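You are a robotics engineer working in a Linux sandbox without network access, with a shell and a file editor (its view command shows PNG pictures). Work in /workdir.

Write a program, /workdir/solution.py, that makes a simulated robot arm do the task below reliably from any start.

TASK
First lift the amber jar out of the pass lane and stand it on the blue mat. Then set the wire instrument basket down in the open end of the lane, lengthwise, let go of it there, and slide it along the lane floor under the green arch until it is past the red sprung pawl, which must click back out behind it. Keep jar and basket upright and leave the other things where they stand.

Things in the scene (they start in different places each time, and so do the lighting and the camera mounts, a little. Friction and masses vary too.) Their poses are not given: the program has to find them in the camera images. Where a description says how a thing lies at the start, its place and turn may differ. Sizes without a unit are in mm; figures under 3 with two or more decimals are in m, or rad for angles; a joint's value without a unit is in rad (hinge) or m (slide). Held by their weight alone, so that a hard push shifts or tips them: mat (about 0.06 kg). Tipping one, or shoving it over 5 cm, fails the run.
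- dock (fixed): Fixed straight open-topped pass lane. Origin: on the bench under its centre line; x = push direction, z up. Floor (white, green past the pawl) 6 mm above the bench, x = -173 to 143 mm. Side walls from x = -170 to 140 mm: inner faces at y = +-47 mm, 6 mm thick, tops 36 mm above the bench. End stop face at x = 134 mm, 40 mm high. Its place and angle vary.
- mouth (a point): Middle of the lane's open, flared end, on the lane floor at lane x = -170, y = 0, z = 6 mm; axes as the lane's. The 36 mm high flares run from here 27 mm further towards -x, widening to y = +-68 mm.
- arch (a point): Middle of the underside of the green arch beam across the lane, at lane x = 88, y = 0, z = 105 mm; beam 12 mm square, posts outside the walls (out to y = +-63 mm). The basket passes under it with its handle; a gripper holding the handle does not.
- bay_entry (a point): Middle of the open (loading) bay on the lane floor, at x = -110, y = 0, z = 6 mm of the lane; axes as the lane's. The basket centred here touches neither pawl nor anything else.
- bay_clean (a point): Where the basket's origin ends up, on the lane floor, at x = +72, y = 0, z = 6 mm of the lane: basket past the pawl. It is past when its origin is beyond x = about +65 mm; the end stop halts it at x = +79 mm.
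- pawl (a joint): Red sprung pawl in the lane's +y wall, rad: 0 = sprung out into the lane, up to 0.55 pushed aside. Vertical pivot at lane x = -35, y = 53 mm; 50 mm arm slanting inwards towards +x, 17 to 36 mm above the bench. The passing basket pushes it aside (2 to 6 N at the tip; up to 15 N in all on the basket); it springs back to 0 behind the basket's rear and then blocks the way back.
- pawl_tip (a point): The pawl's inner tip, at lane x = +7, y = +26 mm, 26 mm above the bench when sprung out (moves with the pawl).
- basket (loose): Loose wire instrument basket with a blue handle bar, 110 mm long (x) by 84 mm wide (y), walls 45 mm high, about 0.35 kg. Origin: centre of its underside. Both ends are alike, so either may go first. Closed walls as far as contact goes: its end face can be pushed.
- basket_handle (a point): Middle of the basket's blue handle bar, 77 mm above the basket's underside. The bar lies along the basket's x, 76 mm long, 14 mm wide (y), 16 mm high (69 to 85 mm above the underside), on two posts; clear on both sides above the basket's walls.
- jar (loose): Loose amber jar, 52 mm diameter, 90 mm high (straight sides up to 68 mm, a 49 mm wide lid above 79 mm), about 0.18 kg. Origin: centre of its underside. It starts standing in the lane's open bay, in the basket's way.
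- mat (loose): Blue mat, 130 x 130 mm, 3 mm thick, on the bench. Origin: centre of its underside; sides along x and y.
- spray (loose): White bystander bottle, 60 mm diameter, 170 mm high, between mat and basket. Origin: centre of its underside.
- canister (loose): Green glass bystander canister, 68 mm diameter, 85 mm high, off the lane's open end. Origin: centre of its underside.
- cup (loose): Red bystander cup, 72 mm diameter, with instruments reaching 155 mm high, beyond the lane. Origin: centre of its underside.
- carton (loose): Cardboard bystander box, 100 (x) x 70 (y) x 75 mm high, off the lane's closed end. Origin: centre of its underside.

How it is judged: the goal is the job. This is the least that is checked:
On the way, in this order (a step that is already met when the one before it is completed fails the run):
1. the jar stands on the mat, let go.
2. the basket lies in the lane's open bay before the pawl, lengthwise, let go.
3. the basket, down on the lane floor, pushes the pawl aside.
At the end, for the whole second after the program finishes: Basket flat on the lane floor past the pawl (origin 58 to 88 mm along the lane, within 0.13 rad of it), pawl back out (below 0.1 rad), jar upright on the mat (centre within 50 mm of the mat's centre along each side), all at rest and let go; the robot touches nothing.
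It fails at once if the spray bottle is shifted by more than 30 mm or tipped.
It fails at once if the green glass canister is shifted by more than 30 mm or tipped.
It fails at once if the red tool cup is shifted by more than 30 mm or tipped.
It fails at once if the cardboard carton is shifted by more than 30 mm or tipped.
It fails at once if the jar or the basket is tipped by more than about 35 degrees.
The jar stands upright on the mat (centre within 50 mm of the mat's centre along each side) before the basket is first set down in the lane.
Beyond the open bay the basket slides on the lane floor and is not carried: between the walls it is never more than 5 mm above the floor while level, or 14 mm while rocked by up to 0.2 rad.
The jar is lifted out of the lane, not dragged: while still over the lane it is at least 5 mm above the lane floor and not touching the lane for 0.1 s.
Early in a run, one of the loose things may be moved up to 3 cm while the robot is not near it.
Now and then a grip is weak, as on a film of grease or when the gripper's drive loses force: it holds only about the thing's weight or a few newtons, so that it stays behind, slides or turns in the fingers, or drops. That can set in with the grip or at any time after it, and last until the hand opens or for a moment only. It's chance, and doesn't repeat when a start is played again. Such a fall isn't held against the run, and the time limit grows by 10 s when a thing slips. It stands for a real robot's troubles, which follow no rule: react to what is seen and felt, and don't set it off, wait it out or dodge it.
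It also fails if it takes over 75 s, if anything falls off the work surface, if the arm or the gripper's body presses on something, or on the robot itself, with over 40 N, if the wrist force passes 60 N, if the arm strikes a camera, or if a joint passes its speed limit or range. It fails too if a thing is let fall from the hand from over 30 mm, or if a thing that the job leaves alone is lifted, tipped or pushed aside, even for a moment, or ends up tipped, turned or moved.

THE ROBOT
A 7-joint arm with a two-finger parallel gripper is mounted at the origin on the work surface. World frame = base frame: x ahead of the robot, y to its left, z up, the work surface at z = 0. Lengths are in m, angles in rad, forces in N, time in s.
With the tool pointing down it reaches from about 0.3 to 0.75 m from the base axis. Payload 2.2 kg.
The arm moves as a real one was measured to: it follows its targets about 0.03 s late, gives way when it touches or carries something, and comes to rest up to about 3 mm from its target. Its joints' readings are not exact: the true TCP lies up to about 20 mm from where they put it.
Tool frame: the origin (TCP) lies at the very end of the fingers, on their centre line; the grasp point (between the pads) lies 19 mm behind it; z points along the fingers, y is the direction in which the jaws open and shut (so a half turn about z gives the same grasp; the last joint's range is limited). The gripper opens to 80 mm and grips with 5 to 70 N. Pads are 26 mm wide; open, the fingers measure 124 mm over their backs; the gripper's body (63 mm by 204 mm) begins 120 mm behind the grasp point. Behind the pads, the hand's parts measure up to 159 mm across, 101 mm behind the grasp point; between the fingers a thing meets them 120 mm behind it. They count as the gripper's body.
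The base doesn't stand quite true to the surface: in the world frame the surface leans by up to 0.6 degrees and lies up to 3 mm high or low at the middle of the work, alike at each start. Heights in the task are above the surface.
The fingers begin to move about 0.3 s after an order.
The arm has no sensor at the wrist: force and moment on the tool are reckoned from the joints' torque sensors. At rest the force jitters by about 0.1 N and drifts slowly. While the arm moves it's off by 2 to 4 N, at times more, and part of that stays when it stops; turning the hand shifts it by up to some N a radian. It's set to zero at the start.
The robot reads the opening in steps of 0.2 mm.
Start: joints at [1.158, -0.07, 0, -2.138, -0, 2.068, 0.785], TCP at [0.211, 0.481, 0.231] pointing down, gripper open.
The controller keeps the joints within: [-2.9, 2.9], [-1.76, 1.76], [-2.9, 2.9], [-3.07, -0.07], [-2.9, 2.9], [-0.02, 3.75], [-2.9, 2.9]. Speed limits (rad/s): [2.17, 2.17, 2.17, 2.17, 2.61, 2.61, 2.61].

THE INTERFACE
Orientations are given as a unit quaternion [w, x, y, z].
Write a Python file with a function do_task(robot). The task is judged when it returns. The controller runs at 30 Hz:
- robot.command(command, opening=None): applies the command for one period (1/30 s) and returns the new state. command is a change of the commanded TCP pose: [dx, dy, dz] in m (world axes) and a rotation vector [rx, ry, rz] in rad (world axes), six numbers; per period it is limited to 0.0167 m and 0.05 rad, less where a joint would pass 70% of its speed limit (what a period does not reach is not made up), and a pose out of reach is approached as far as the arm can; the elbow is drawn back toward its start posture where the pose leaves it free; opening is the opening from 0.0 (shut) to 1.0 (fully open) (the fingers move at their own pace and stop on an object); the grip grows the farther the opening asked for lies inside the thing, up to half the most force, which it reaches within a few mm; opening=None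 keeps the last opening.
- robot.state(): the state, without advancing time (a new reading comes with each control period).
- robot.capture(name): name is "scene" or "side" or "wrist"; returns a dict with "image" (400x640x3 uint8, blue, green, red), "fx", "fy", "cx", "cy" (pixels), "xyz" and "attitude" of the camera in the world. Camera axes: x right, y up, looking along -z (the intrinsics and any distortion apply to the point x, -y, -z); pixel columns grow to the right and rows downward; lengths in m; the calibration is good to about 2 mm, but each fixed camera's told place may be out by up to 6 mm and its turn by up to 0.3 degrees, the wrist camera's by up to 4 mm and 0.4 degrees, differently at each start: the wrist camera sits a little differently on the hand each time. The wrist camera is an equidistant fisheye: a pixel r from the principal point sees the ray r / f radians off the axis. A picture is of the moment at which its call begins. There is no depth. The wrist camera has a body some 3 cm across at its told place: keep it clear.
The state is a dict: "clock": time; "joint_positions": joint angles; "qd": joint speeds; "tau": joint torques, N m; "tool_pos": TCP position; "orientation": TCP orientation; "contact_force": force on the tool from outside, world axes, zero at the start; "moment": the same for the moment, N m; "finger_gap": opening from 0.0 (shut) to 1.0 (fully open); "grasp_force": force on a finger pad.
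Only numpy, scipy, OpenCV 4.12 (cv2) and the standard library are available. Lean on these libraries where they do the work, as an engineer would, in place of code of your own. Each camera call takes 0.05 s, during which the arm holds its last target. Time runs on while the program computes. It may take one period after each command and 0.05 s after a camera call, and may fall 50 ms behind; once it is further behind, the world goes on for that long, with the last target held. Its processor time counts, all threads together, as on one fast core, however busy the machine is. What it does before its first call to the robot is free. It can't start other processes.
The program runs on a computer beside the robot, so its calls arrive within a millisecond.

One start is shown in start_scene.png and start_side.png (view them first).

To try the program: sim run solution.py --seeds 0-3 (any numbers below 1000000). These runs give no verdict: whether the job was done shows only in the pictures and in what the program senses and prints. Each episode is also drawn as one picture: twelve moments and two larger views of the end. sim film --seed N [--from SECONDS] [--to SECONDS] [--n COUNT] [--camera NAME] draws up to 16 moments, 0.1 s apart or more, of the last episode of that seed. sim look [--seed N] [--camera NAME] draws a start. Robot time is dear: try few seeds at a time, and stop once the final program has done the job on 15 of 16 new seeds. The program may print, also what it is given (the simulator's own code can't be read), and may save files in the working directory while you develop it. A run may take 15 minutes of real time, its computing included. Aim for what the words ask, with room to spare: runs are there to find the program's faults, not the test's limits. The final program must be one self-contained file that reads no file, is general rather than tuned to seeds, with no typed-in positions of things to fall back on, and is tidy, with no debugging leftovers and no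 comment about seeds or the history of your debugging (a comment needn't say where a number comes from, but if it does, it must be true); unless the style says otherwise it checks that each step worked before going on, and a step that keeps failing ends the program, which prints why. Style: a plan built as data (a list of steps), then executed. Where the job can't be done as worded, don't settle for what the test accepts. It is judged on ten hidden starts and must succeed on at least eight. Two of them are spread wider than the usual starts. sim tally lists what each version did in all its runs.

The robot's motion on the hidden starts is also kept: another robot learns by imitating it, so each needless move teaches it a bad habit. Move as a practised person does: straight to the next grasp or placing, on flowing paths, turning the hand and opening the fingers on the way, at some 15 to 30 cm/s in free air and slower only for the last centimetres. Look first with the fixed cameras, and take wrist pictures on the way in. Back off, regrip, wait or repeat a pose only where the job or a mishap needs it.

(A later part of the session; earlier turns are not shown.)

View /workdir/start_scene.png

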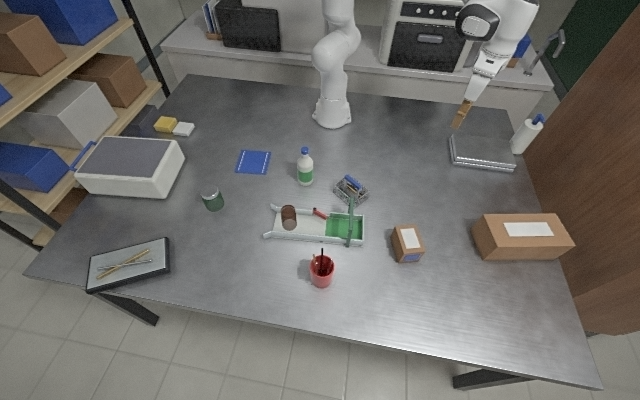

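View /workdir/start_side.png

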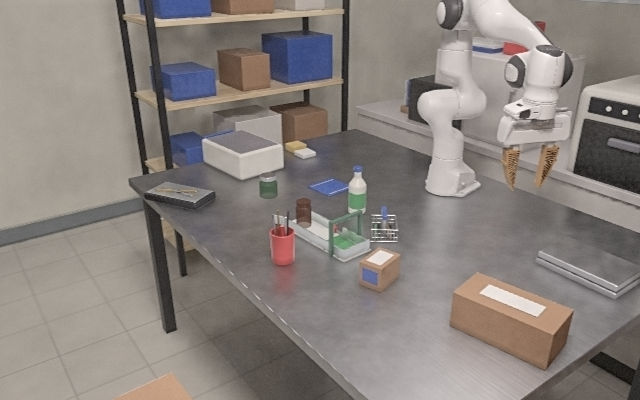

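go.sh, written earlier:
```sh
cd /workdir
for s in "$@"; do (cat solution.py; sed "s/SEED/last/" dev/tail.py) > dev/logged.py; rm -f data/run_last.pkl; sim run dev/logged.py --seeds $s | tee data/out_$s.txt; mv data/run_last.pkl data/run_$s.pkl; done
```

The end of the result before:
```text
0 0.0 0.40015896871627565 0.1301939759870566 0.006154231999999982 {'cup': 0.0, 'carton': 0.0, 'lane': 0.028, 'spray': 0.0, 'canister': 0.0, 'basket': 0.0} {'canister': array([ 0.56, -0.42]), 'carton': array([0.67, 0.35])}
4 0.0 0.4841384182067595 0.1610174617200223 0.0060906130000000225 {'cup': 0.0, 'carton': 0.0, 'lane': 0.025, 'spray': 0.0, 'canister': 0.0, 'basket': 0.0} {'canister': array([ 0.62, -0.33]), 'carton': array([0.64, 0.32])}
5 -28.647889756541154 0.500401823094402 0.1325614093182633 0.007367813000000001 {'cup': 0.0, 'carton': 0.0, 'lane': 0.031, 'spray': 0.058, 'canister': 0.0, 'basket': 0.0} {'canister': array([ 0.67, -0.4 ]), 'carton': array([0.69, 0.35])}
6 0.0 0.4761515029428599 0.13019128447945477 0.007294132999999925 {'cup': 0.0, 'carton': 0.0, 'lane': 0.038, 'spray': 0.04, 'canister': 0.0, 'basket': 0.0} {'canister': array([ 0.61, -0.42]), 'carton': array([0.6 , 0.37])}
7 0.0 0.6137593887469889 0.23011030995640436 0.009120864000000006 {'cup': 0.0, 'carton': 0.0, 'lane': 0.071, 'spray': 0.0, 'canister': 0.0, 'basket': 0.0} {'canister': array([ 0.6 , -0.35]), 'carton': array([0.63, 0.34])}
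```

```bash
cd /workdir; sed -i 's/moving = np.vstack(\[hand_discs(hold.opening), placed/moving = np.vstack([hand_discs(hold.width), placed/; s/^MIN_FIXED_MATCH = 0.15 .*/SURE_MATCH = 0.4         # the same after a wide search\nMIN_FIXED_MATCH = 0.15   # the same for the first look, where things are small and may lie in glare/' solution.py; bash dev/go.sh 2 3 8 9 10 11 | grep -v -e '^1 run' -e printed; sim tally
```

```text
seed 2: ran (19.16 s, 0.28 s of it while the program computed)
  peaks (forces smoothed over 0.04 s; joint_speed as a share of its limit): {'wrist_N': 6.2, 'joint_speed': 0.43}
    0.00 find the things
    0.42 grasp the jar
      2.77 see_lane [613.  113.4   5.8] 78.5 0.51 off [8.8 5.2 5.6]
      2.77 see jar True [596.   56.4  11.9] 0.0 0.67 lane [-59.3   5.2   6.1]
      3.29 see jar True [595.2  56.6  11.8] 0.0 0.67 lane [-59.2   6.1   6. ]
    4.26 stand the jar on the mat
      4.64 see_in_hand [-1.1  0.9 42. ] 0.61 gap 48.8 F 35.0
      6.09 see_in_hand [-1.7  0.6 42. ] 0.76 gap 48.8 F 35.0
      6.09 see mat True [372.2 241.4   3. ] -2.0 0.73 lane [ 77.5 261.4   0.2]
      7.51 see jar True [371.7 241.    2.9] 78.7 0.82 lane [ 77.  261.9  -0. ]
    7.51 grasp the basket
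      10.06 see basket True [ 503.  -235.8    6.1] 89.6 0.62 lane [-364.2   38.3   -0.1]
    11.22 set the basket in the open bay
      11.61 see_in_hand [ 0.2  0.1 55. ] 0.66 gap 11.6 F 35.0
      13.03 see_in_hand [ 0.1  0.  55. ] 0.66 gap 11.6 F 35.0
      13.03 see_lane [612.7 112.5   5.8] 78.5 0.60 off [8.8 5.2 5.6]
      14.28 see basket True [590.7   5.6  12. ] 77.8 0.80 lane [-109.1    0.3    6. ]
    14.28 push the basket past the pawl
      17.86 see basket True [630.6 188.4  11.6] 78.3 0.67 lane [77.9 -2.4  6. ]
    Done: the jar stands on the mat and the basket is latched behind the pawl.
seed 2 drawn, picture: /workdir/pics/film_16_2.png
seed 3: ran (20.83 s, 0.38 s of it while the program computed)
  peaks (forces smoothed over 0.04 s; joint_speed as a share of its limit): {'wrist_N': 7.56, 'joint_speed': 0.53}
    0.00 find the things
    0.53 grasp the jar
      3.75 see_lane [675.8 -56.5  10.4] 91.8 0.64 off [ 6.3  6.3 10.1]
      3.75 see jar True [ 681.7 -182.8   16.8] 0.0 0.66 lane [-126.4   -1.8    6. ]
      4.33 see jar True [ 681.2 -183.4   16.8] 0.0 0.66 lane [-127.    -1.4    6. ]
    5.30 stand the jar on the mat
      5.68 see_in_hand [-0.9  0.4 42. ] 0.58 gap 48.8 F 34.9
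      7.07 see_in_hand [-1.6  0.  42. ] 0.72 gap 48.8 F 34.9
      7.07 see mat True [ 433.7 -158.1   10.6] 7.4 0.69 lane [-93.8 245.2  -0. ]
      8.42 see jar True [ 434.2 -156.9   10.6] 90.4 0.80 lane [-92.6 244.7   0. ]
    8.42 grasp the basket
      10.87 see basket True [402.7 297.3   9. ] 127.4 0.77 lane [362.4 261.6   0. ]
    12.03 set the basket in the open bay
      12.42 see_in_hand [-0.7  0.6 55. ] 0.60 gap 11.6 F 35.0
      14.80 see_in_hand [-0.8 -0.4 55. ] 0.54 gap 11.6 F 35.0
      14.80 see_lane [675.5 -57.3  10.4] 91.8 0.57 off [ 6.3  6.3 10.1]
      15.88 see basket True [ 679.4 -166.1   16.8] 91.3 0.75 lane [-109.    -0.4    6. ]
    15.88 push the basket past the pawl
      19.53 see basket True [676.1  20.9  16.1] 91.5 0.65 lane [78.1 -3.1  6. ]
    Done: the jar stands on the mat and the basket is latched behind the pawl.
seed 3 drawn, picture: /workdir/pics/film_17_3.png
seed 8: ran (18.92 s, 0.28 s of it while the program computed)
  peaks (forces smoothed over 0.04 s; joint_speed as a share of its limit): {'wrist_N': 5.8, 'joint_speed': 0.36}
    0.00 find the things
    0.42 grasp the jar
      2.81 see_lane [549.4 133.6   8.2] 97.2 0.55 off [ 9.1 12.7  7.9]
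      2.81 see jar True [567.4  23.7  14.5] 0.0 0.55 lane [-111.3   -4.1    6. ]
      3.39 see jar True [567.2  24.2  14.5] 0.0 0.56 lane [-110.8   -3.9    6. ]
    4.36 stand the jar on the mat
      4.74 see_in_hand [-0.8  1.5 42. ] 0.48 gap 48.6 F 35.0
      5.92 see_in_hand [-1.5  0.9 42. ] 0.69 gap 48.6 F 35.0
      5.92 see mat True [ 514.2 -167.6    8.4] 9.2 0.69 lane [-294.3   72.9    0. ]
      7.17 see jar True [ 514.6 -168.3    8.4] 98.7 0.80 lane [-295.2   72.6   -0. ]
    7.17 grasp the basket
      9.62 see basket True [362.  260.4   6.3] 105.6 0.72 lane [149.4 169.8   0.1]
    10.79 set the basket in the open bay
      11.18 see_in_hand [-0.5  0.9 55. ] 0.51 gap 11.6 F 34.9
      12.76 see_in_hand [-0.8  1.2 55. ] 0.51 gap 11.6 F 34.9
      12.76 see_lane [549.3 132.5   8.2] 97.2 0.59 off [ 9.1 12.7  7.9]
      13.94 see basket True [562.9  22.4  14.5] 97.0 0.70 lane [-110.9    0.4    6. ]
    13.94 push the basket past the pawl
      17.62 see basket True [540.9 209.2  13.9] 97.2 0.63 lane [77.1 -1.4  6. ]
    Done: the jar stands on the mat and the basket is latched behind the pawl.
seed 8 drawn, picture: /workdir/pics/film_18_8.png
seed 9: ran (14.81 s, 0.31 s of it while the program computed)
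  peaks (forces smoothed over 0.04 s; joint_speed as a share of its limit): {'wrist_N': 3.32, 'joint_speed': 0.35}
    0.00 find the things
    0.46 grasp the jar
      3.08 see_lane [581.2 -12.7   8. ] 97.2 0.47 off [17.6  5.9  8. ]
      3.08 see jar True [565.6 -29.3  14.3] 0.0 0.39 lane [-14.5  17.4   6.5]
      3.69 see jar True [565.3 -28.8  13.8] 0.0 0.39 lane [-14.   17.7   6. ]
    Could not grasp the jar: poor grip on the jar: 0 N at a gap of 0 mm.
    6.33 grasp the jar
      6.38 see jar True [567.9 -22.7  13.8] 99.0 0.36 lane [-8.2 14.4  6. ]
    Could not grasp the jar: poor grip on the jar: 0 N at a gap of 0 mm.
    8.71 grasp the jar
      8.76 see jar True [564.5 -30.   13.9] 99.0 0.36 lane [-15.1  18.7   6.1]
    Could not grasp the jar: poor grip on the jar: 0 N at a gap of 0 mm.
    11.12 grasp the jar
      11.18 see jar True [567.7 -23.5  13.8] 99.0 0.36 lane [-9.  14.7  6. ]
    Could not grasp the jar: poor grip on the jar: 0 N at a gap of 0 mm.
    Stopping: this step has failed 4 times.
seed 9 drawn, picture: /workdir/pics/film_19_9.png
seed 10: ran (14.07 s, 0.33 s of it while the program computed)
  peaks (forces smoothed over 0.04 s; joint_speed as a share of its limit): {'wrist_N': 2.97, 'joint_speed': 0.29}
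    0.00 find the things
    0.48 grasp the jar
      2.90 see_lane [682.9  92.8   8.8] 80.1 0.51 off [7.3 7.9 9.3]
      2.90 see jar True [657.1  77.4  14.6] 0.0 0.34 lane [-19.6  22.8   6. ]
      3.45 see jar True [663.7  80.7  14.6] 0.0 0.39 lane [-15.1  16.8   5.9]
    Could not grasp the jar: poor grip on the jar: 0 N at a gap of 0 mm.
    6.15 grasp the jar
      6.20 see jar True [663.7  79.6  14.6] 80.3 0.30 lane [-16.2  16.7   6. ]
    Could not grasp the jar: poor grip on the jar: 0 N at a gap of 1 mm.
    8.40 grasp the jar
      8.45 see jar True [664.   79.6  14.6] 80.3 0.31 lane [-16.1  16.3   6. ]
    Could not grasp the jar: poor grip on the jar: 0 N at a gap of 2 mm.
    10.58 grasp the jar
      10.63 see jar True [664.3  80.1  14.6] 80.3 0.32 lane [-15.7  16.2   6. ]
    Could not grasp the jar: poor grip on the jar: 0 N at a gap of 2 mm.
    Stopping: this step has failed 4 times.
seed 10 drawn, picture: /workdir/pics/film_20_10.png
seed 11: ran (20.96 s, 0.34 s of it while the program computed)
  peaks (forces smoothed over 0.04 s; joint_speed as a share of its limit): {'wrist_N': 6.48, 'joint_speed': 0.53}
    0.00 find the things
    0.49 grasp the jar
      3.21 see_lane [513.7 -37.9   8.8] 77.0 0.46 off [15.5  8.3  8.9]
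      3.21 see jar True [ 500.5 -133.7   14.7] 0.0 0.56 lane [-96.3  -8.7   6. ]
      3.79 see jar True [ 498.8 -131.9   14.7] 0.0 0.55 lane [-94.9  -6.6   6. ]
    4.76 stand the jar on the mat
      5.14 see_in_hand [-0.8  0.8 42. ] 0.49 gap 48.6 F 34.9
      6.36 see_in_hand [-1.5  0.4 42. ] 0.70 gap 48.6 F 34.9
      6.36 see mat True [ 382.8 -315.6    7.6] 80.2 0.69 lane [-300.    65.3   -0. ]
      7.61 see jar True [ 382.4 -315.5    7.6] 76.8 0.81 lane [-299.9   65.8   -0. ]
    7.61 grasp the basket
      10.66 see basket True [418.  352.    8.1] 65.7 0.75 lane [358.5 180.6   0.1]
    11.82 set the basket in the open bay
      12.21 see_in_hand [-0.6  1.1 55. ] 0.53 gap 11.6 F 35.0
      14.72 see_in_hand [-1.2  1.7 55. ] 0.47 gap 11.6 F 35.0
      14.72 see_lane [512.7 -38.4   8.8] 77.0 0.60 off [15.5  8.3  8.9]
      15.91 see basket True [ 486.7 -146.2   14.6] 75.1 0.72 lane [-110.9    1.2    6. ]
    15.91 push the basket past the pawl
      19.66 see basket True [531.4  36.   14.9] 76.6 0.67 lane [76.7 -1.6  6. ]
    Done: the jar stands on the mat and the basket is latched behind the pawl.
seed 11 drawn, picture: /workdir/pics/film_21_11.png
version 1, dev/cap.py: 1 runs, on seeds 0; peak wrist force 0 N, highest fall 0 mm, largest shift of a thing to be left alone 0 mm
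version 2, dev/cap.py: 7 runs, on seeds 1-7; peak wrist force 0 N, highest fall 0 mm, largest shift of a thing to be left alone 0 mm
version 3, dev/fly_.py: 1 runs, on seeds 0; peak wrist force 2 N, highest fall 0 mm, largest shift of a thing to be left alone 0 mm
version 4, dev/fly_.py: 1 runs, on seeds 6; peak wrist force 2 N, highest fall 0 mm, largest shift of a thing to be left alone 0 mm
version 5, dev/logged.py: 1 runs, on seeds 0; peak wrist force 7 N, highest fall 0 mm, largest shift of a thing to be left alone 0 mm
version 6, dev/logged.py: 4 runs, on seeds 4-7; peak wrist force 16 N, highest fall 0 mm, largest shift of a thing to be left alone 0 mm
version 7, dev/logged.py: 6 runs, on seeds 2-3,8-11; peak wrist force 8 N, highest fall 0 mm, largest shift of a thing to be left alone 0 mm
The program as it stands hasn't run.
```

```bash
cd /workdir; export OPENBLAS_NUM_THREADS=1; cat > dev/t9.py <<'E'
from lib import *
def starts():
    for k in range(8):
        d=pickle.load(open(f'data/start_{k}.pkl','rb')); yield k,d
    for f in sorted(glob.glob('data/run_*.pkl'),key=lambda f:(len(f),f)):
        k=f[9:-4]
        if k.isdigit() and int(k)>7:
            c=pickle.load(open(f,'rb'))['caps']; yield k,dict({x['name']:x['shot'] for x in c[:3]},state=c[0]['state'])
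if __name__=='__main__':
  I=[]
  for k,d in starts():
    V=[View(d['scene']),View(d['side'])]
    L=align_lane(find_anywhere(LANE,V,np.ones(BENCH_GRID.shape[:2],bool))[1],V[0]); out=[]
    G=np.array(list(product(np.arange(-.17,.06,.004),np.arange(-.06,.06,.004),[.006]))); m=MODELS['jar']
    raw=[v.colours[RED].copy() for v in V]
    for mode in range(3):
        for v,r in zip(V,raw): v.colours[RED]=[r,np.maximum(r,0),np.maximum(r,0)-v.colours[BLUE]][mode]
        s=match(m,L,V,G@L.rot.T); b=G[s.argmax()]; far=np.linalg.norm(G-b,axis=1)>.04
        out.append('%s %.2f / %.2f %s'%((b[:2]*1000).round(),s.max(),s[far].max(),(G[far][s[far].argmax()][:2]*1000).round()))
    print(k,*out,sep='  |  ')
    if str(k) in('9','10','0'):
        I.append(np.hstack([cv2.resize(cv2.getRectSubPix(d[n]['image'],(130,80),tuple(v.project(L.world(mm(-40,0,30))).tolist())),None,fx=6,fy=6,interpolation=cv2.INTER_CUBIC) for n,v in zip(('scene','side'),V)]))
  cv2.imwrite('pics/f.png',np.vstack(I))
E
python3 dev/t9.py
```

View /workdir/pics/f.png

```text
0  |  [-74.   0.] 0.49 / 0.41 [-2. 12.]  |  [-74.   0.] 0.33 / 0.22 [-26. -20.]  |  [-74.   0.] 0.46 / 0.25 [-170.   32.]
1  |  [-102.   12.] 0.57 / 0.44 [-14.   4.]  |  [-98.   4.] 0.52 / 0.23 [-122.   36.]  |  [-102.   12.] 0.57 / 0.29 [-18.   8.]
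2  |  [-54.  -4.] 0.52 / 0.37 [ -2. -28.]  |  [-54.  -4.] 0.50 / 0.21 [-18. -24.]  |  [-54.  -4.] 0.50 / 0.22 [-18. -24.]
3  |  [-130.    4.] 0.63 / 0.36 [-2. 16.]  |  [-130.    4.] 0.61 / 0.28 [-162.   28.]  |  [-130.    4.] 0.61 / 0.28 [-162.   28.]
4  |  [-82.   0.] 0.44 / 0.33 [-2. 12.]  |  [-82.   0.] 0.42 / 0.18 [-122.    8.]  |  [-82.   0.] 0.43 / 0.20 [-122.    8.]
5  |  [-130.   -4.] 0.61 / 0.36 [-2.  8.]  |  [-130.    0.] 0.54 / 0.23 [-166.   20.]  |  [-134.    0.] 0.54 / 0.24 [-170.   20.]
6  |  [-46.   8.] 0.55 / 0.35 [-10. -12.]  |  [-46.   8.] 0.50 / 0.22 [-10. -12.]  |  [-46.   8.] 0.50 / 0.22 [-10. -12.]
7  |  [-94.   0.] 0.52 / 0.41 [-6. 20.]  |  [-90.   0.] 0.48 / 0.28 [-130.   12.]  |  [-90.   0.] 0.48 / 0.28 [-130.   12.]
8  |  [-110.    4.] 0.42 / 0.32 [-10.   4.]  |  [-110.    4.] 0.37 / 0.18 [-22. -12.]  |  [-110.    0.] 0.40 / 0.22 [-134.   32.]
9  |  [-34. -16.] 0.46 / 0.33 [ -2. -44.]  |  [-34. -16.] 0.46 / 0.22 [-10. -48.]  |  [-34. -16.] 0.46 / 0.24 [-66.   8.]
10  |  [-50.  -8.] 0.38 / 0.30 [-2. 24.]  |  [-50.  -8.] 0.36 / 0.16 [-18.  28.]  |  [-50.  -8.] 0.37 / 0.20 [-150.   40.]
11  |  [-98. -12.] 0.56 / 0.36 [-2. 40.]  |  [-94. -12.] 0.40 / 0.20 [-62. -36.]  |  [-98. -12.] 0.53 / 0.33 [-150.    4.]
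```

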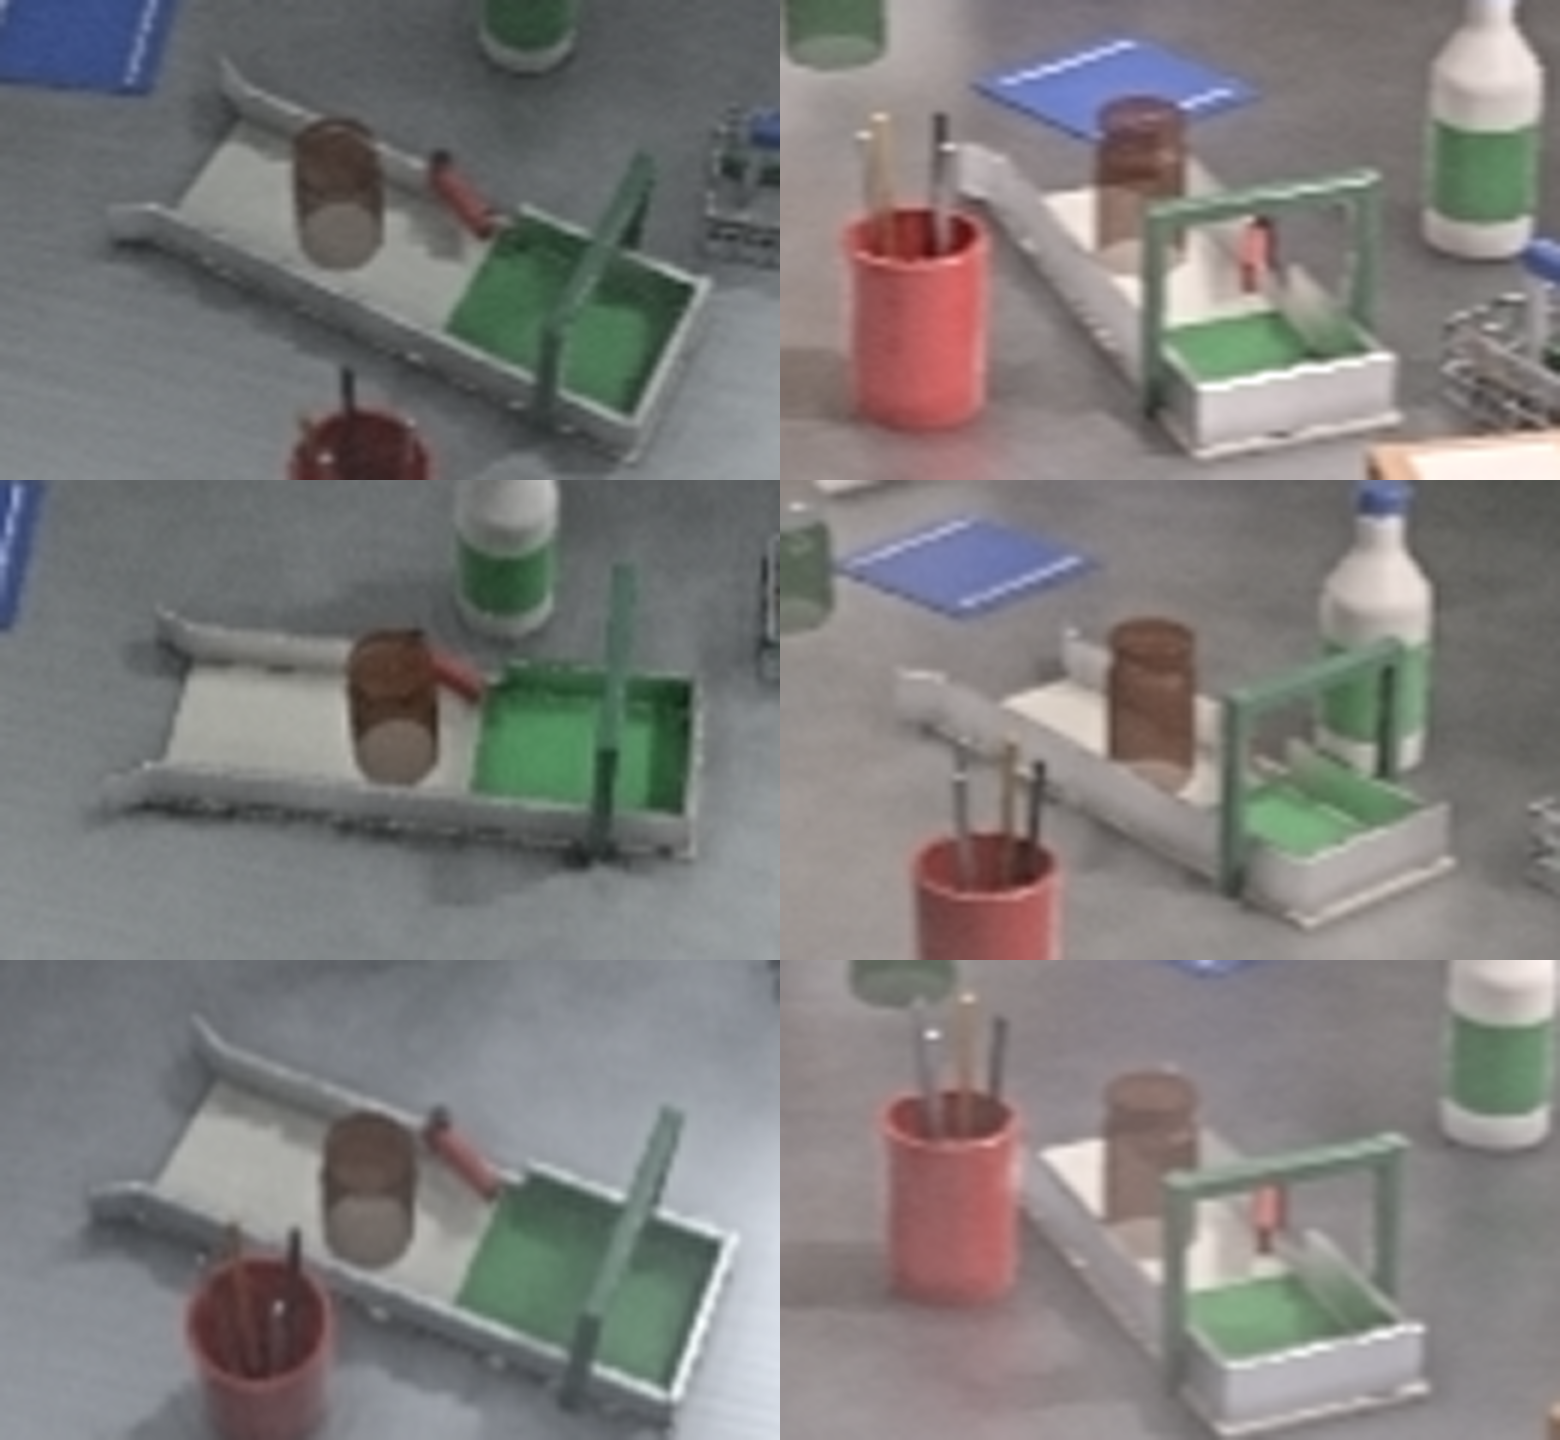

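```bash
cd /workdir; export OPENBLAS_NUM_THREADS=1; PYTHONPATH=dev python3 - <<'E'
from ed import Ed
e=Ed()
e.between("        # Red may go negative","    def project",'''        blue, green, red = (np.maximum(one - np.maximum(*others), 0)
                            for one, *others in ((b, g, r), (g, r, b), (r, b, g)))
        # Blue counts against red, as the clear jar shows on the mat only as less blue.
        self.colours = [blue, green, red - blue, np.maximum(r - b, 0) / 2, (b + g + r) / 6]

''')
e.rep("patches = strength > np.maximum(MIN_CONTRAST, 0.4 * ndimage.maximum_filter(strength, 7))","patches = strength > np.clip(0.3 * ndimage.maximum_filter(strength, 5), MIN_CONTRAST, 2 * MIN_CONTRAST)")
e.rep("RED, 4), mm(0, 0, 50)),","RED, 4), mm(0, 0, 65)),")
e.between("            score, pose = find_anywhere(model, views, self.free","    def check_survey",'''            if name == "jar" and "lane" in self.things:
                score, pose = find_near(model, self.things["lane"] @ Pose.level(BAY), views, 0.09)
            else:
                score, pose = find_anywhere(model, views, self.free_cells(name))
            if score > MIN_FIXED_MATCH:
                pose = align_lane(pose, views[0]) if name == "lane" else pose
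                self.sightings[name], self.things[name] = (score, pose), pose

''')
e.rep("PAWL_PIVOT =","BAY = mm(-110, 0, 6)\nPAWL_PIVOT =")
e.rep('("basket", "lane", mm(-110, 0, 6))','("basket", "lane", BAY)')
e.rep("(-35, 53, 48, 8)","(-35, 53, 52, 6)")
e.rep("standing[:, 2] > pose.pos[2] + 0.02]","standing[:, 2] > pose.pos[2] - 4 * MM]")
e.rep('''    fingers = [(0, side * (gap / MM / 2 + out), -back, radius)
               for side in (-1, 1) for out, back, radius in ((2, 0, 13), (12, 35, 16), (20, 75, 22))]''','''    sections = ((-8, 3, 0, 6), (8, 3, 0, 6), (0, 12, 20, 16), (0, 20, 55, 22))
    fingers = [(x, side * (gap / MM / 2 + out), -back, radius)
               for side in (-1, 1) for x, out, back, radius in sections]''')
e.rep('''        if abs(gap - HOLDS[name].width) > 5 * MM or force < MIN_GRIP:
            self.release(name)
''','''        missed = abs(gap - HOLDS[name].width) > 6 * MM
        if missed or force < MIN_GRIP:
            self.release(name)
            if missed:
                self.find_again(name)
''')
e.save()
E
sed -i "s/start_%d.pkl'%k/start_%d.pkl'%(k+92)/" dev/cap.py; sim run dev/cap.py --seeds 100-135 | tail -2; ls data | grep -c start
cat > dev/t10.py <<'E'
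from lib import *
from t9 import starts
import itertools
class F:
    def state(s): return s.d['state']
    def capture(s,n): return s.d[n]
I=[]
more=((f[11:-4],pickle.load(open(f,'rb'))) for f in sorted(glob.glob('data/start_1??.pkl')))
for k,d in itertools.chain(starts(),more):
    r=F(); r.d=d; j=Job(r); t=time.process_time(); j.survey(); T=j.things; L=T['lane']
    print(k,' '.join('%s %.2f'%(n[:3],j.sightings.get(n,(0,))[0]) for n in MODELS),'| L',(L.pos[:2]*1000).round(),round(np.degrees(L.yaw)),*[f'{n[:3]} {(L.local(T[n].pos)[:2]*1000).round()}' for n in('jar','spray','cup')],'b',round(np.degrees(T['basket'].yaw)),(j.arm.camera_error.pos*1000).round(1),'%.2f'%(time.process_time()-t))
    A=cv2.resize(d['scene']['image'][135:305,175:455],None,fx=1.4,fy=1.4,interpolation=cv2.INTER_CUBIC); v=View(d['scene'])
    for n in T:
        for u in v.project(v.outline(MODELS[n],T[n])[0])[::2]:
            x,y=((u-(175,135)+.5)*1.4).astype(int)
            if 0<=x<392 and 0<=y<238: A[y,x]=(0,255,255)
    cv2.putText(A,str(k),(3,15),0,.5,(0,255,255)); I.append(A)
I=I[8:48]
while len(I)%5: I.append(I[0]*0)
cv2.imwrite('pics/f.png',np.vstack([np.hstack(I[i:i+5]) for i in range(0,len(I),5)]))
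E
python3 dev/t10.py
```

View /workdir/pics/f.png

```text
  peaks (forces smoothed over 0.04 s; joint_speed as a share of its limit): {'wrist_N': 0.02, 'joint_speed': 0.0}
36 run
44
0 cup 0.64 car 0.40 mat 0.58 lan 0.43 spr 0.58 can 0.31 jar 0.44 bas 0.67 | L [589.  23.] 77 jar [-66.  -6.] spr [-41. 195.] cup [  31. -166.] b 91 [-2.5 -2.5  0.6] 0.33
1 cup 0.69 car 0.46 mat 0.55 lan 0.41 spr 0.59 can 0.38 jar 0.54 bas 0.65 | L [621. -28.] 101 jar [-95.   2.] spr [ 88. 176.] cup [  64. -196.] b 139 [ 2.4 -1.6  0.4] 0.34
2 cup 0.62 car 0.39 mat 0.57 lan 0.43 spr 0.55 can 0.29 jar 0.49 bas 0.50 | L [606. 107.] 79 jar [-52.  -4.] spr [-92. 150.] cup [  15. -134.] b 86 [-0.4 -2.8 -1. ] 0.30
3 cup 0.72 car 0.43 mat 0.53 lan 0.41 spr 0.65 can 0.29 jar 0.61 bas 0.70 | L [667. -62.] 92 jar [-129.    3.] spr [105. 290.] cup [ 124. -116.] b 126 [-1.2  0.   1.5] 0.40
4 cup 0.59 car 0.33 mat 0.55 lan 0.38 spr 0.44 can 0.27 jar 0.39 bas 0.56 | L [632. -37.] 77 jar [-75.  -7.] spr [ -9. 214.] cup [ 162. -141.] b 144 [-1.   1.6 -3. ] 0.29
5 cup 0.68 car 0.50 mat 0.63 lan 0.45 spr 0.62 can 0.26 jar 0.53 bas 0.62 | L [546. 105.] 84 jar [-127.   -7.] spr [-139.  113.] cup [  45. -201.] b 145 [-1.8  3.1 -0.5] 0.38
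6 cup 0.63 car 0.39 mat 0.64 lan 0.32 spr 0.49 can 0.25 jar 0.50 bas 0.62 | L [565.  80.] 86 jar [-45.   6.] spr [-65. 123.] cup [  31. -210.] b 116 [-2.  -0.8  3. ] 0.32
7 cup 0.67 car 0.45 mat 0.66 lan 0.38 spr 0.58 can 0.41 jar 0.48 bas 0.66 | L [542.  17.] 80 jar [-91.   0.] spr [ 14. 119.] cup [  49. -221.] b 158 [ 0.5 -0.   0.4] 0.34
8 cup 0.52 car 0.31 mat 0.45 lan 0.28 spr 0.40 can 0.00 jar 0.40 bas 0.41 | L [542. 123.] 99 jar [-112.    2.] spr [-132.  148.] cup [-158. -223.] b 109 [ 1.6 -1.   0.9] 0.36
9 cup 0.61 car 0.38 mat 0.57 lan 0.31 spr 0.52 can 0.27 jar 0.42 bas 0.58 | L [566. -16.] 99 jar [-30. -25.] spr [ 16. 111.] cup [ 106. -262.] b 101 [-1.9 -0.8  1.5] 0.33
10 cup 0.62 car 0.31 mat 0.59 lan 0.46 spr 0.58 can 0.24 jar 0.36 bas 0.61 | L [679.  88.] 81 jar [-52.  -5.] spr [-108.  240.] cup [ -66. -112.] b 18 [ 2.1 -1.9 -2.2] 0.30
11 cup 0.56 car 0.40 mat 0.57 lan 0.30 spr 0.51 can 0.22 jar 0.53 bas 0.61 | L [501. -46.] 77 jar [-93. -12.] spr [  7. 116.] cup [ 190. -245.] b 62 [-1.6 -2.7 -2.5] 0.30
100 cup 0.59 car 0.41 mat 0.50 lan 0.36 spr 0.51 can 0.36 jar 0.48 bas 0.58 | L [514. -47.] 97 jar [-43.  -3.] spr [ 67. 142.] cup [  21. -289.] b 96 [-2.2 -1.4 -0. ] 0.31
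101 cup 0.63 car 0.46 mat 0.62 lan 0.41 spr 0.58 can 0.42 jar 0.46 bas 0.57 | L [646. -23.] 77 jar [-49.  -4.] spr [-21. 195.] cup [ 183. -111.] b 45 [ 0.4 -2.6  0.2] 0.30
102 cup 0.58 car 0.43 mat 0.65 lan 0.36 spr 0.55 can 0.31 jar 0.49 bas 0.53 | L [638.  84.] 84 jar [-88.  -3.] spr [-152.  164.] cup [ -16. -152.] b 0 [ 0.8  2.4 -2.9] 0.34
103 cup 0.62 car 0.42 mat 0.61 lan 0.38 spr 0.54 can 0.32 jar 0.41 bas 0.61 | L [692.  -9.] 92 jar [-105.   -5.] spr [ 59. 323.] cup [  80. -127.] b 57 [-0.3 -2.1  0.9] 0.33
104 cup 0.63 car 0.44 mat 0.67 lan 0.42 spr 0.60 can 0.36 jar 0.46 bas 0.65 | L [683.  44.] 89 jar [-130.    9.] spr [-43. 261.] cup [ -73. -115.] b 155 [-0.8 -0.2  1.9] 0.32
105 cup 0.69 car 0.49 mat 0.64 lan 0.45 spr 0.61 can 0.39 jar 0.46 bas 0.70 | L [565.  90.] 89 jar [-35.  -2.] spr [-65. 177.] cup [ -69. -210.] b 149 [-4.1  0.6  0.6] 0.35
106 cup 0.62 car 0.39 mat 0.62 lan 0.36 spr 0.52 can 0.32 jar 0.43 bas 0.59 | L [558. -59.] 96 jar [-64.  -7.] spr [ 70. 142.] cup [ 127. -264.] b 110 [-1.8  0.  -1.3] 0.31
107 cup 0.64 car 0.46 mat 0.57 lan 0.32 spr 0.46 can 0.35 jar 0.41 bas 0.52 | L [539. -67.] 83 jar [-92.  14.] spr [ 24. 119.] cup [ 142. -258.] b 170 [ 1.2 -2.3  0.7] 0.35
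108 cup 0.63 car 0.43 mat 0.58 lan 0.41 spr 0.56 can 0.31 jar 0.48 bas 0.46 | L [657. 129.] 85 jar [-78. -18.] spr [-181.  201.] cup [  21. -127.] b 55 [ 0.1 -2.1 -2.5] 0.34
109 cup 0.60 car 0.39 mat 0.59 lan 0.34 spr 0.45 can 0.28 jar 0.37 bas 0.46 | L [588.  87.] 89 jar [-125.  -10.] spr [-80. 167.] cup [  12. -172.] b 3 [-0.7 -2.6  0.6] 0.37
110 cup 0.62 car 0.43 mat 0.61 lan 0.41 spr 0.51 can 0.26 jar 0.50 bas 0.66 | L [577. -44.] 85 jar [-98.  -4.] spr [ -1. 146.] cup [  32. -214.] b 40 [-3.8  0.7  0.8] 0.32
111 cup 0.61 car 0.41 mat 0.60 lan 0.32 spr 0.46 can 0.21 jar 0.47 bas 0.40 | L [584.  81.] 94 jar [-74. -15.] spr [-42. 152.] cup [  13. -164.] b 59 [-1.  -1.7  0.1] 0.33
112 cup 0.67 car 0.50 mat 0.67 lan 0.44 spr 0.62 can 0.38 jar 0.60 bas 0.64 | L [561. 113.] 77 jar [-131.   10.] spr [-139.  155.] cup [-100. -224.] b 150 [-2.6  0.2  1.1] 0.37
113 cup 0.64 car 0.43 mat 0.64 lan 0.42 spr 0.61 can 0.42 jar 0.57 bas 0.58 | L [ 512. -121.] 95 jar [-71.   2.] spr [110. 128.] cup [  96. -262.] b 17 [-0.4 -0.9 -2.1] 0.38
114 cup 0.56 car 0.42 mat 0.57 lan 0.30 spr 0.42 can 0.21 jar 0.34 bas 0.56 | L [571. -90.] 93 jar [-119.  -23.] spr [111. 125.] cup [  95. -192.] b 95 [-0.5  3.2  0.9] 0.31
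115 cup 0.70 car 0.48 mat 0.64 lan 0.34 spr 0.62 can 0.32 jar 0.62 bas 0.65 | L [605.  78.] 98 jar [-115.  -13.] spr [-81. 208.] cup [-112. -165.] b 39 [-0.3  2.2 -3.3] 0.38
116 cup 0.67 car 0.45 mat 0.62 lan 0.40 spr 0.56 can 0.40 jar 0.59 bas 0.67 | L [559.   9.] 102 jar [-72.   1.] spr [  3. 123.] cup [-108. -208.] b 125 [1.7 2.9 0.3] 0.35
117 cup 0.62 car 0.45 mat 0.64 lan 0.44 spr 0.56 can 0.30 jar 0.56 bas 0.64 | L [580.  54.] 88 jar [-124.    2.] spr [-42. 156.] cup [   7. -206.] b 170 [-0.2  2.5 -3.1] 0.37
118 cup 0.65 car 0.39 mat 0.61 lan 0.43 spr 0.58 can 0.34 jar 0.53 bas 0.70 | L [659.  63.] 82 jar [-81. -13.] spr [-72. 270.] cup [ -44. -134.] b 56 [ 1.2  1.1 -1.1] 0.35
119 cup 0.57 car 0.34 mat 0.48 lan 0.32 spr 0.48 can 0.24 jar 0.50 bas 0.39 | L [656.  10.] 80 jar [-78.  -3.] spr [-104.  235.] cup [  93. -157.] b 162 [-1.7 -3.9  0.4] 0.38
120 cup 0.61 car 0.44 mat 0.64 lan 0.33 spr 0.50 can 0.27 jar 0.49 bas 0.61 | L [575. -95.] 93 jar [-53. -10.] spr [ 63. 187.] cup [ 149. -200.] b 56 [ 1.6  0.7 -0.9] 0.35
121 cup 0.64 car 0.43 mat 0.62 lan 0.39 spr 0.59 can 0.36 jar 0.50 bas 0.46 | L [570.  26.] 93 jar [-116.   -6.] spr [-18. 155.] cup [  21. -169.] b 56 [-2.8  1.9  1.9] 0.36
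122 cup 0.71 car 0.48 mat 0.65 lan 0.46 spr 0.63 can 0.47 jar 0.38 bas 0.70 | L [ 633. -114.] 80 jar [-28.  24.] spr [ 25. 230.] cup [  72. -148.] b 50 [-0.4 -1.   1.1] 0.35
123 cup 0.68 car 0.46 mat 0.56 lan 0.35 spr 0.61 can 0.38 jar 0.47 bas 0.54 | L [ 605. -110.] 81 jar [-95.  -1.] spr [ 83. 187.] cup [268. -86.] b 23 [-1.5 -0.5 -2.5] 0.40
124 cup 0.70 car 0.48 mat 0.64 lan 0.34 spr 0.58 can 0.34 jar 0.48 bas 0.68 | L [683. 146.] 95 jar [-92.  -9.] spr [-119.  277.] cup [ -80. -129.] b 38 [-0.5 -2.2 -2.2] 0.36
125 cup 0.65 car 0.47 mat 0.61 lan 0.38 spr 0.60 can 0.33 jar 0.64 bas 0.65 | L [586. 183.] 102 jar [-125.    1.] spr [-95. 201.] cup [-117. -161.] b 91 [ 1.7 -1.  -0.3] 0.36
126 cup 0.66 car 0.44 mat 0.65 lan 0.40 spr 0.57 can 0.24 jar 0.45 bas 0.66 | L [588. 129.] 82 jar [-56.   6.] spr [-136.  133.] cup [ -95. -220.] b 53 [-1.8  0.2  0.7] 0.33
127 cup 0.69 car 0.53 mat 0.58 lan 0.33 spr 0.61 can 0.41 jar 0.44 bas 0.68 | L [618.  21.] 99 jar [-103.   -4.] spr [ 45. 234.] cup [  87. -140.] b 104 [ 0.1 -0.8 -2. ] 0.39
128 cup 0.61 car 0.43 mat 0.57 lan 0.35 spr 0.53 can 0.22 jar 0.53 bas 0.62 | L [540.  67.] 88 jar [-128.   -2.] spr [-47. 136.] cup [ -59. -241.] b 166 [-3.   2.7  1.1] 0.36
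129 cup 0.61 car 0.43 mat 0.63 lan 0.40 spr 0.59 can 0.34 jar 0.49 bas 0.65 | L [568. -32.] 88 jar [-122.  -11.] spr [ 23. 160.] cup [  82. -180.] b 4 [-3.6 -1.8 -0.8] 0.37
130 cup 0.61 car 0.38 mat 0.54 lan 0.26 spr 0.48 can 0.24 jar 0.39 bas 0.55 | L [635. -69.] 101 jar [-62.   8.] spr [ 75. 229.] cup [ 129. -138.] b -2 [ 1.4 -0.9 -1.8] 0.41
131 cup 0.61 car 0.46 mat 0.57 lan 0.36 spr 0.50 can 0.32 jar 0.44 bas 0.56 | L [607. -16.] 81 jar [-108.   11.] spr [-18. 192.] cup [  59. -162.] b 61 [ 0.9  1.5 -0.6] 0.33
132 cup 0.68 car 0.52 mat 0.63 lan 0.37 spr 0.61 can 0.42 jar 0.56 bas 0.63 | L [617.  58.] 102 jar [-92.  17.] spr [-59. 207.] cup [ -44. -167.] b 118 [-1.7  0.   1.9] 0.37
133 cup 0.67 car 0.41 mat 0.56 lan 0.41 spr 0.56 can 0.32 jar 0.53 bas 0.65 | L [525.  40.] 105 jar [-108.   -0.] spr [-35. 148.] cup [ -10. -223.] b 75 [ 0.4  0.2 -4. ] 0.35
134 cup 0.63 car 0.43 mat 0.57 lan 0.36 spr 0.54 can 0.32 jar 0.48 bas 0.52 | L [596.   6.] 95 jar [-98.  10.] spr [-21. 175.] cup [  94. -169.] b 59 [-0.4  1.6  2.5] 0.37
135 cup 0.69 car 0.48 mat 0.67 lan 0.39 spr 0.57 can 0.38 jar 0.58 bas 0.65 | L [529. -71.] 97 jar [-113.   -0.] spr [ 68. 121.] cup [  78. -254.] b 123 [ 2.7  2.6 -0.9] 0.40
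```

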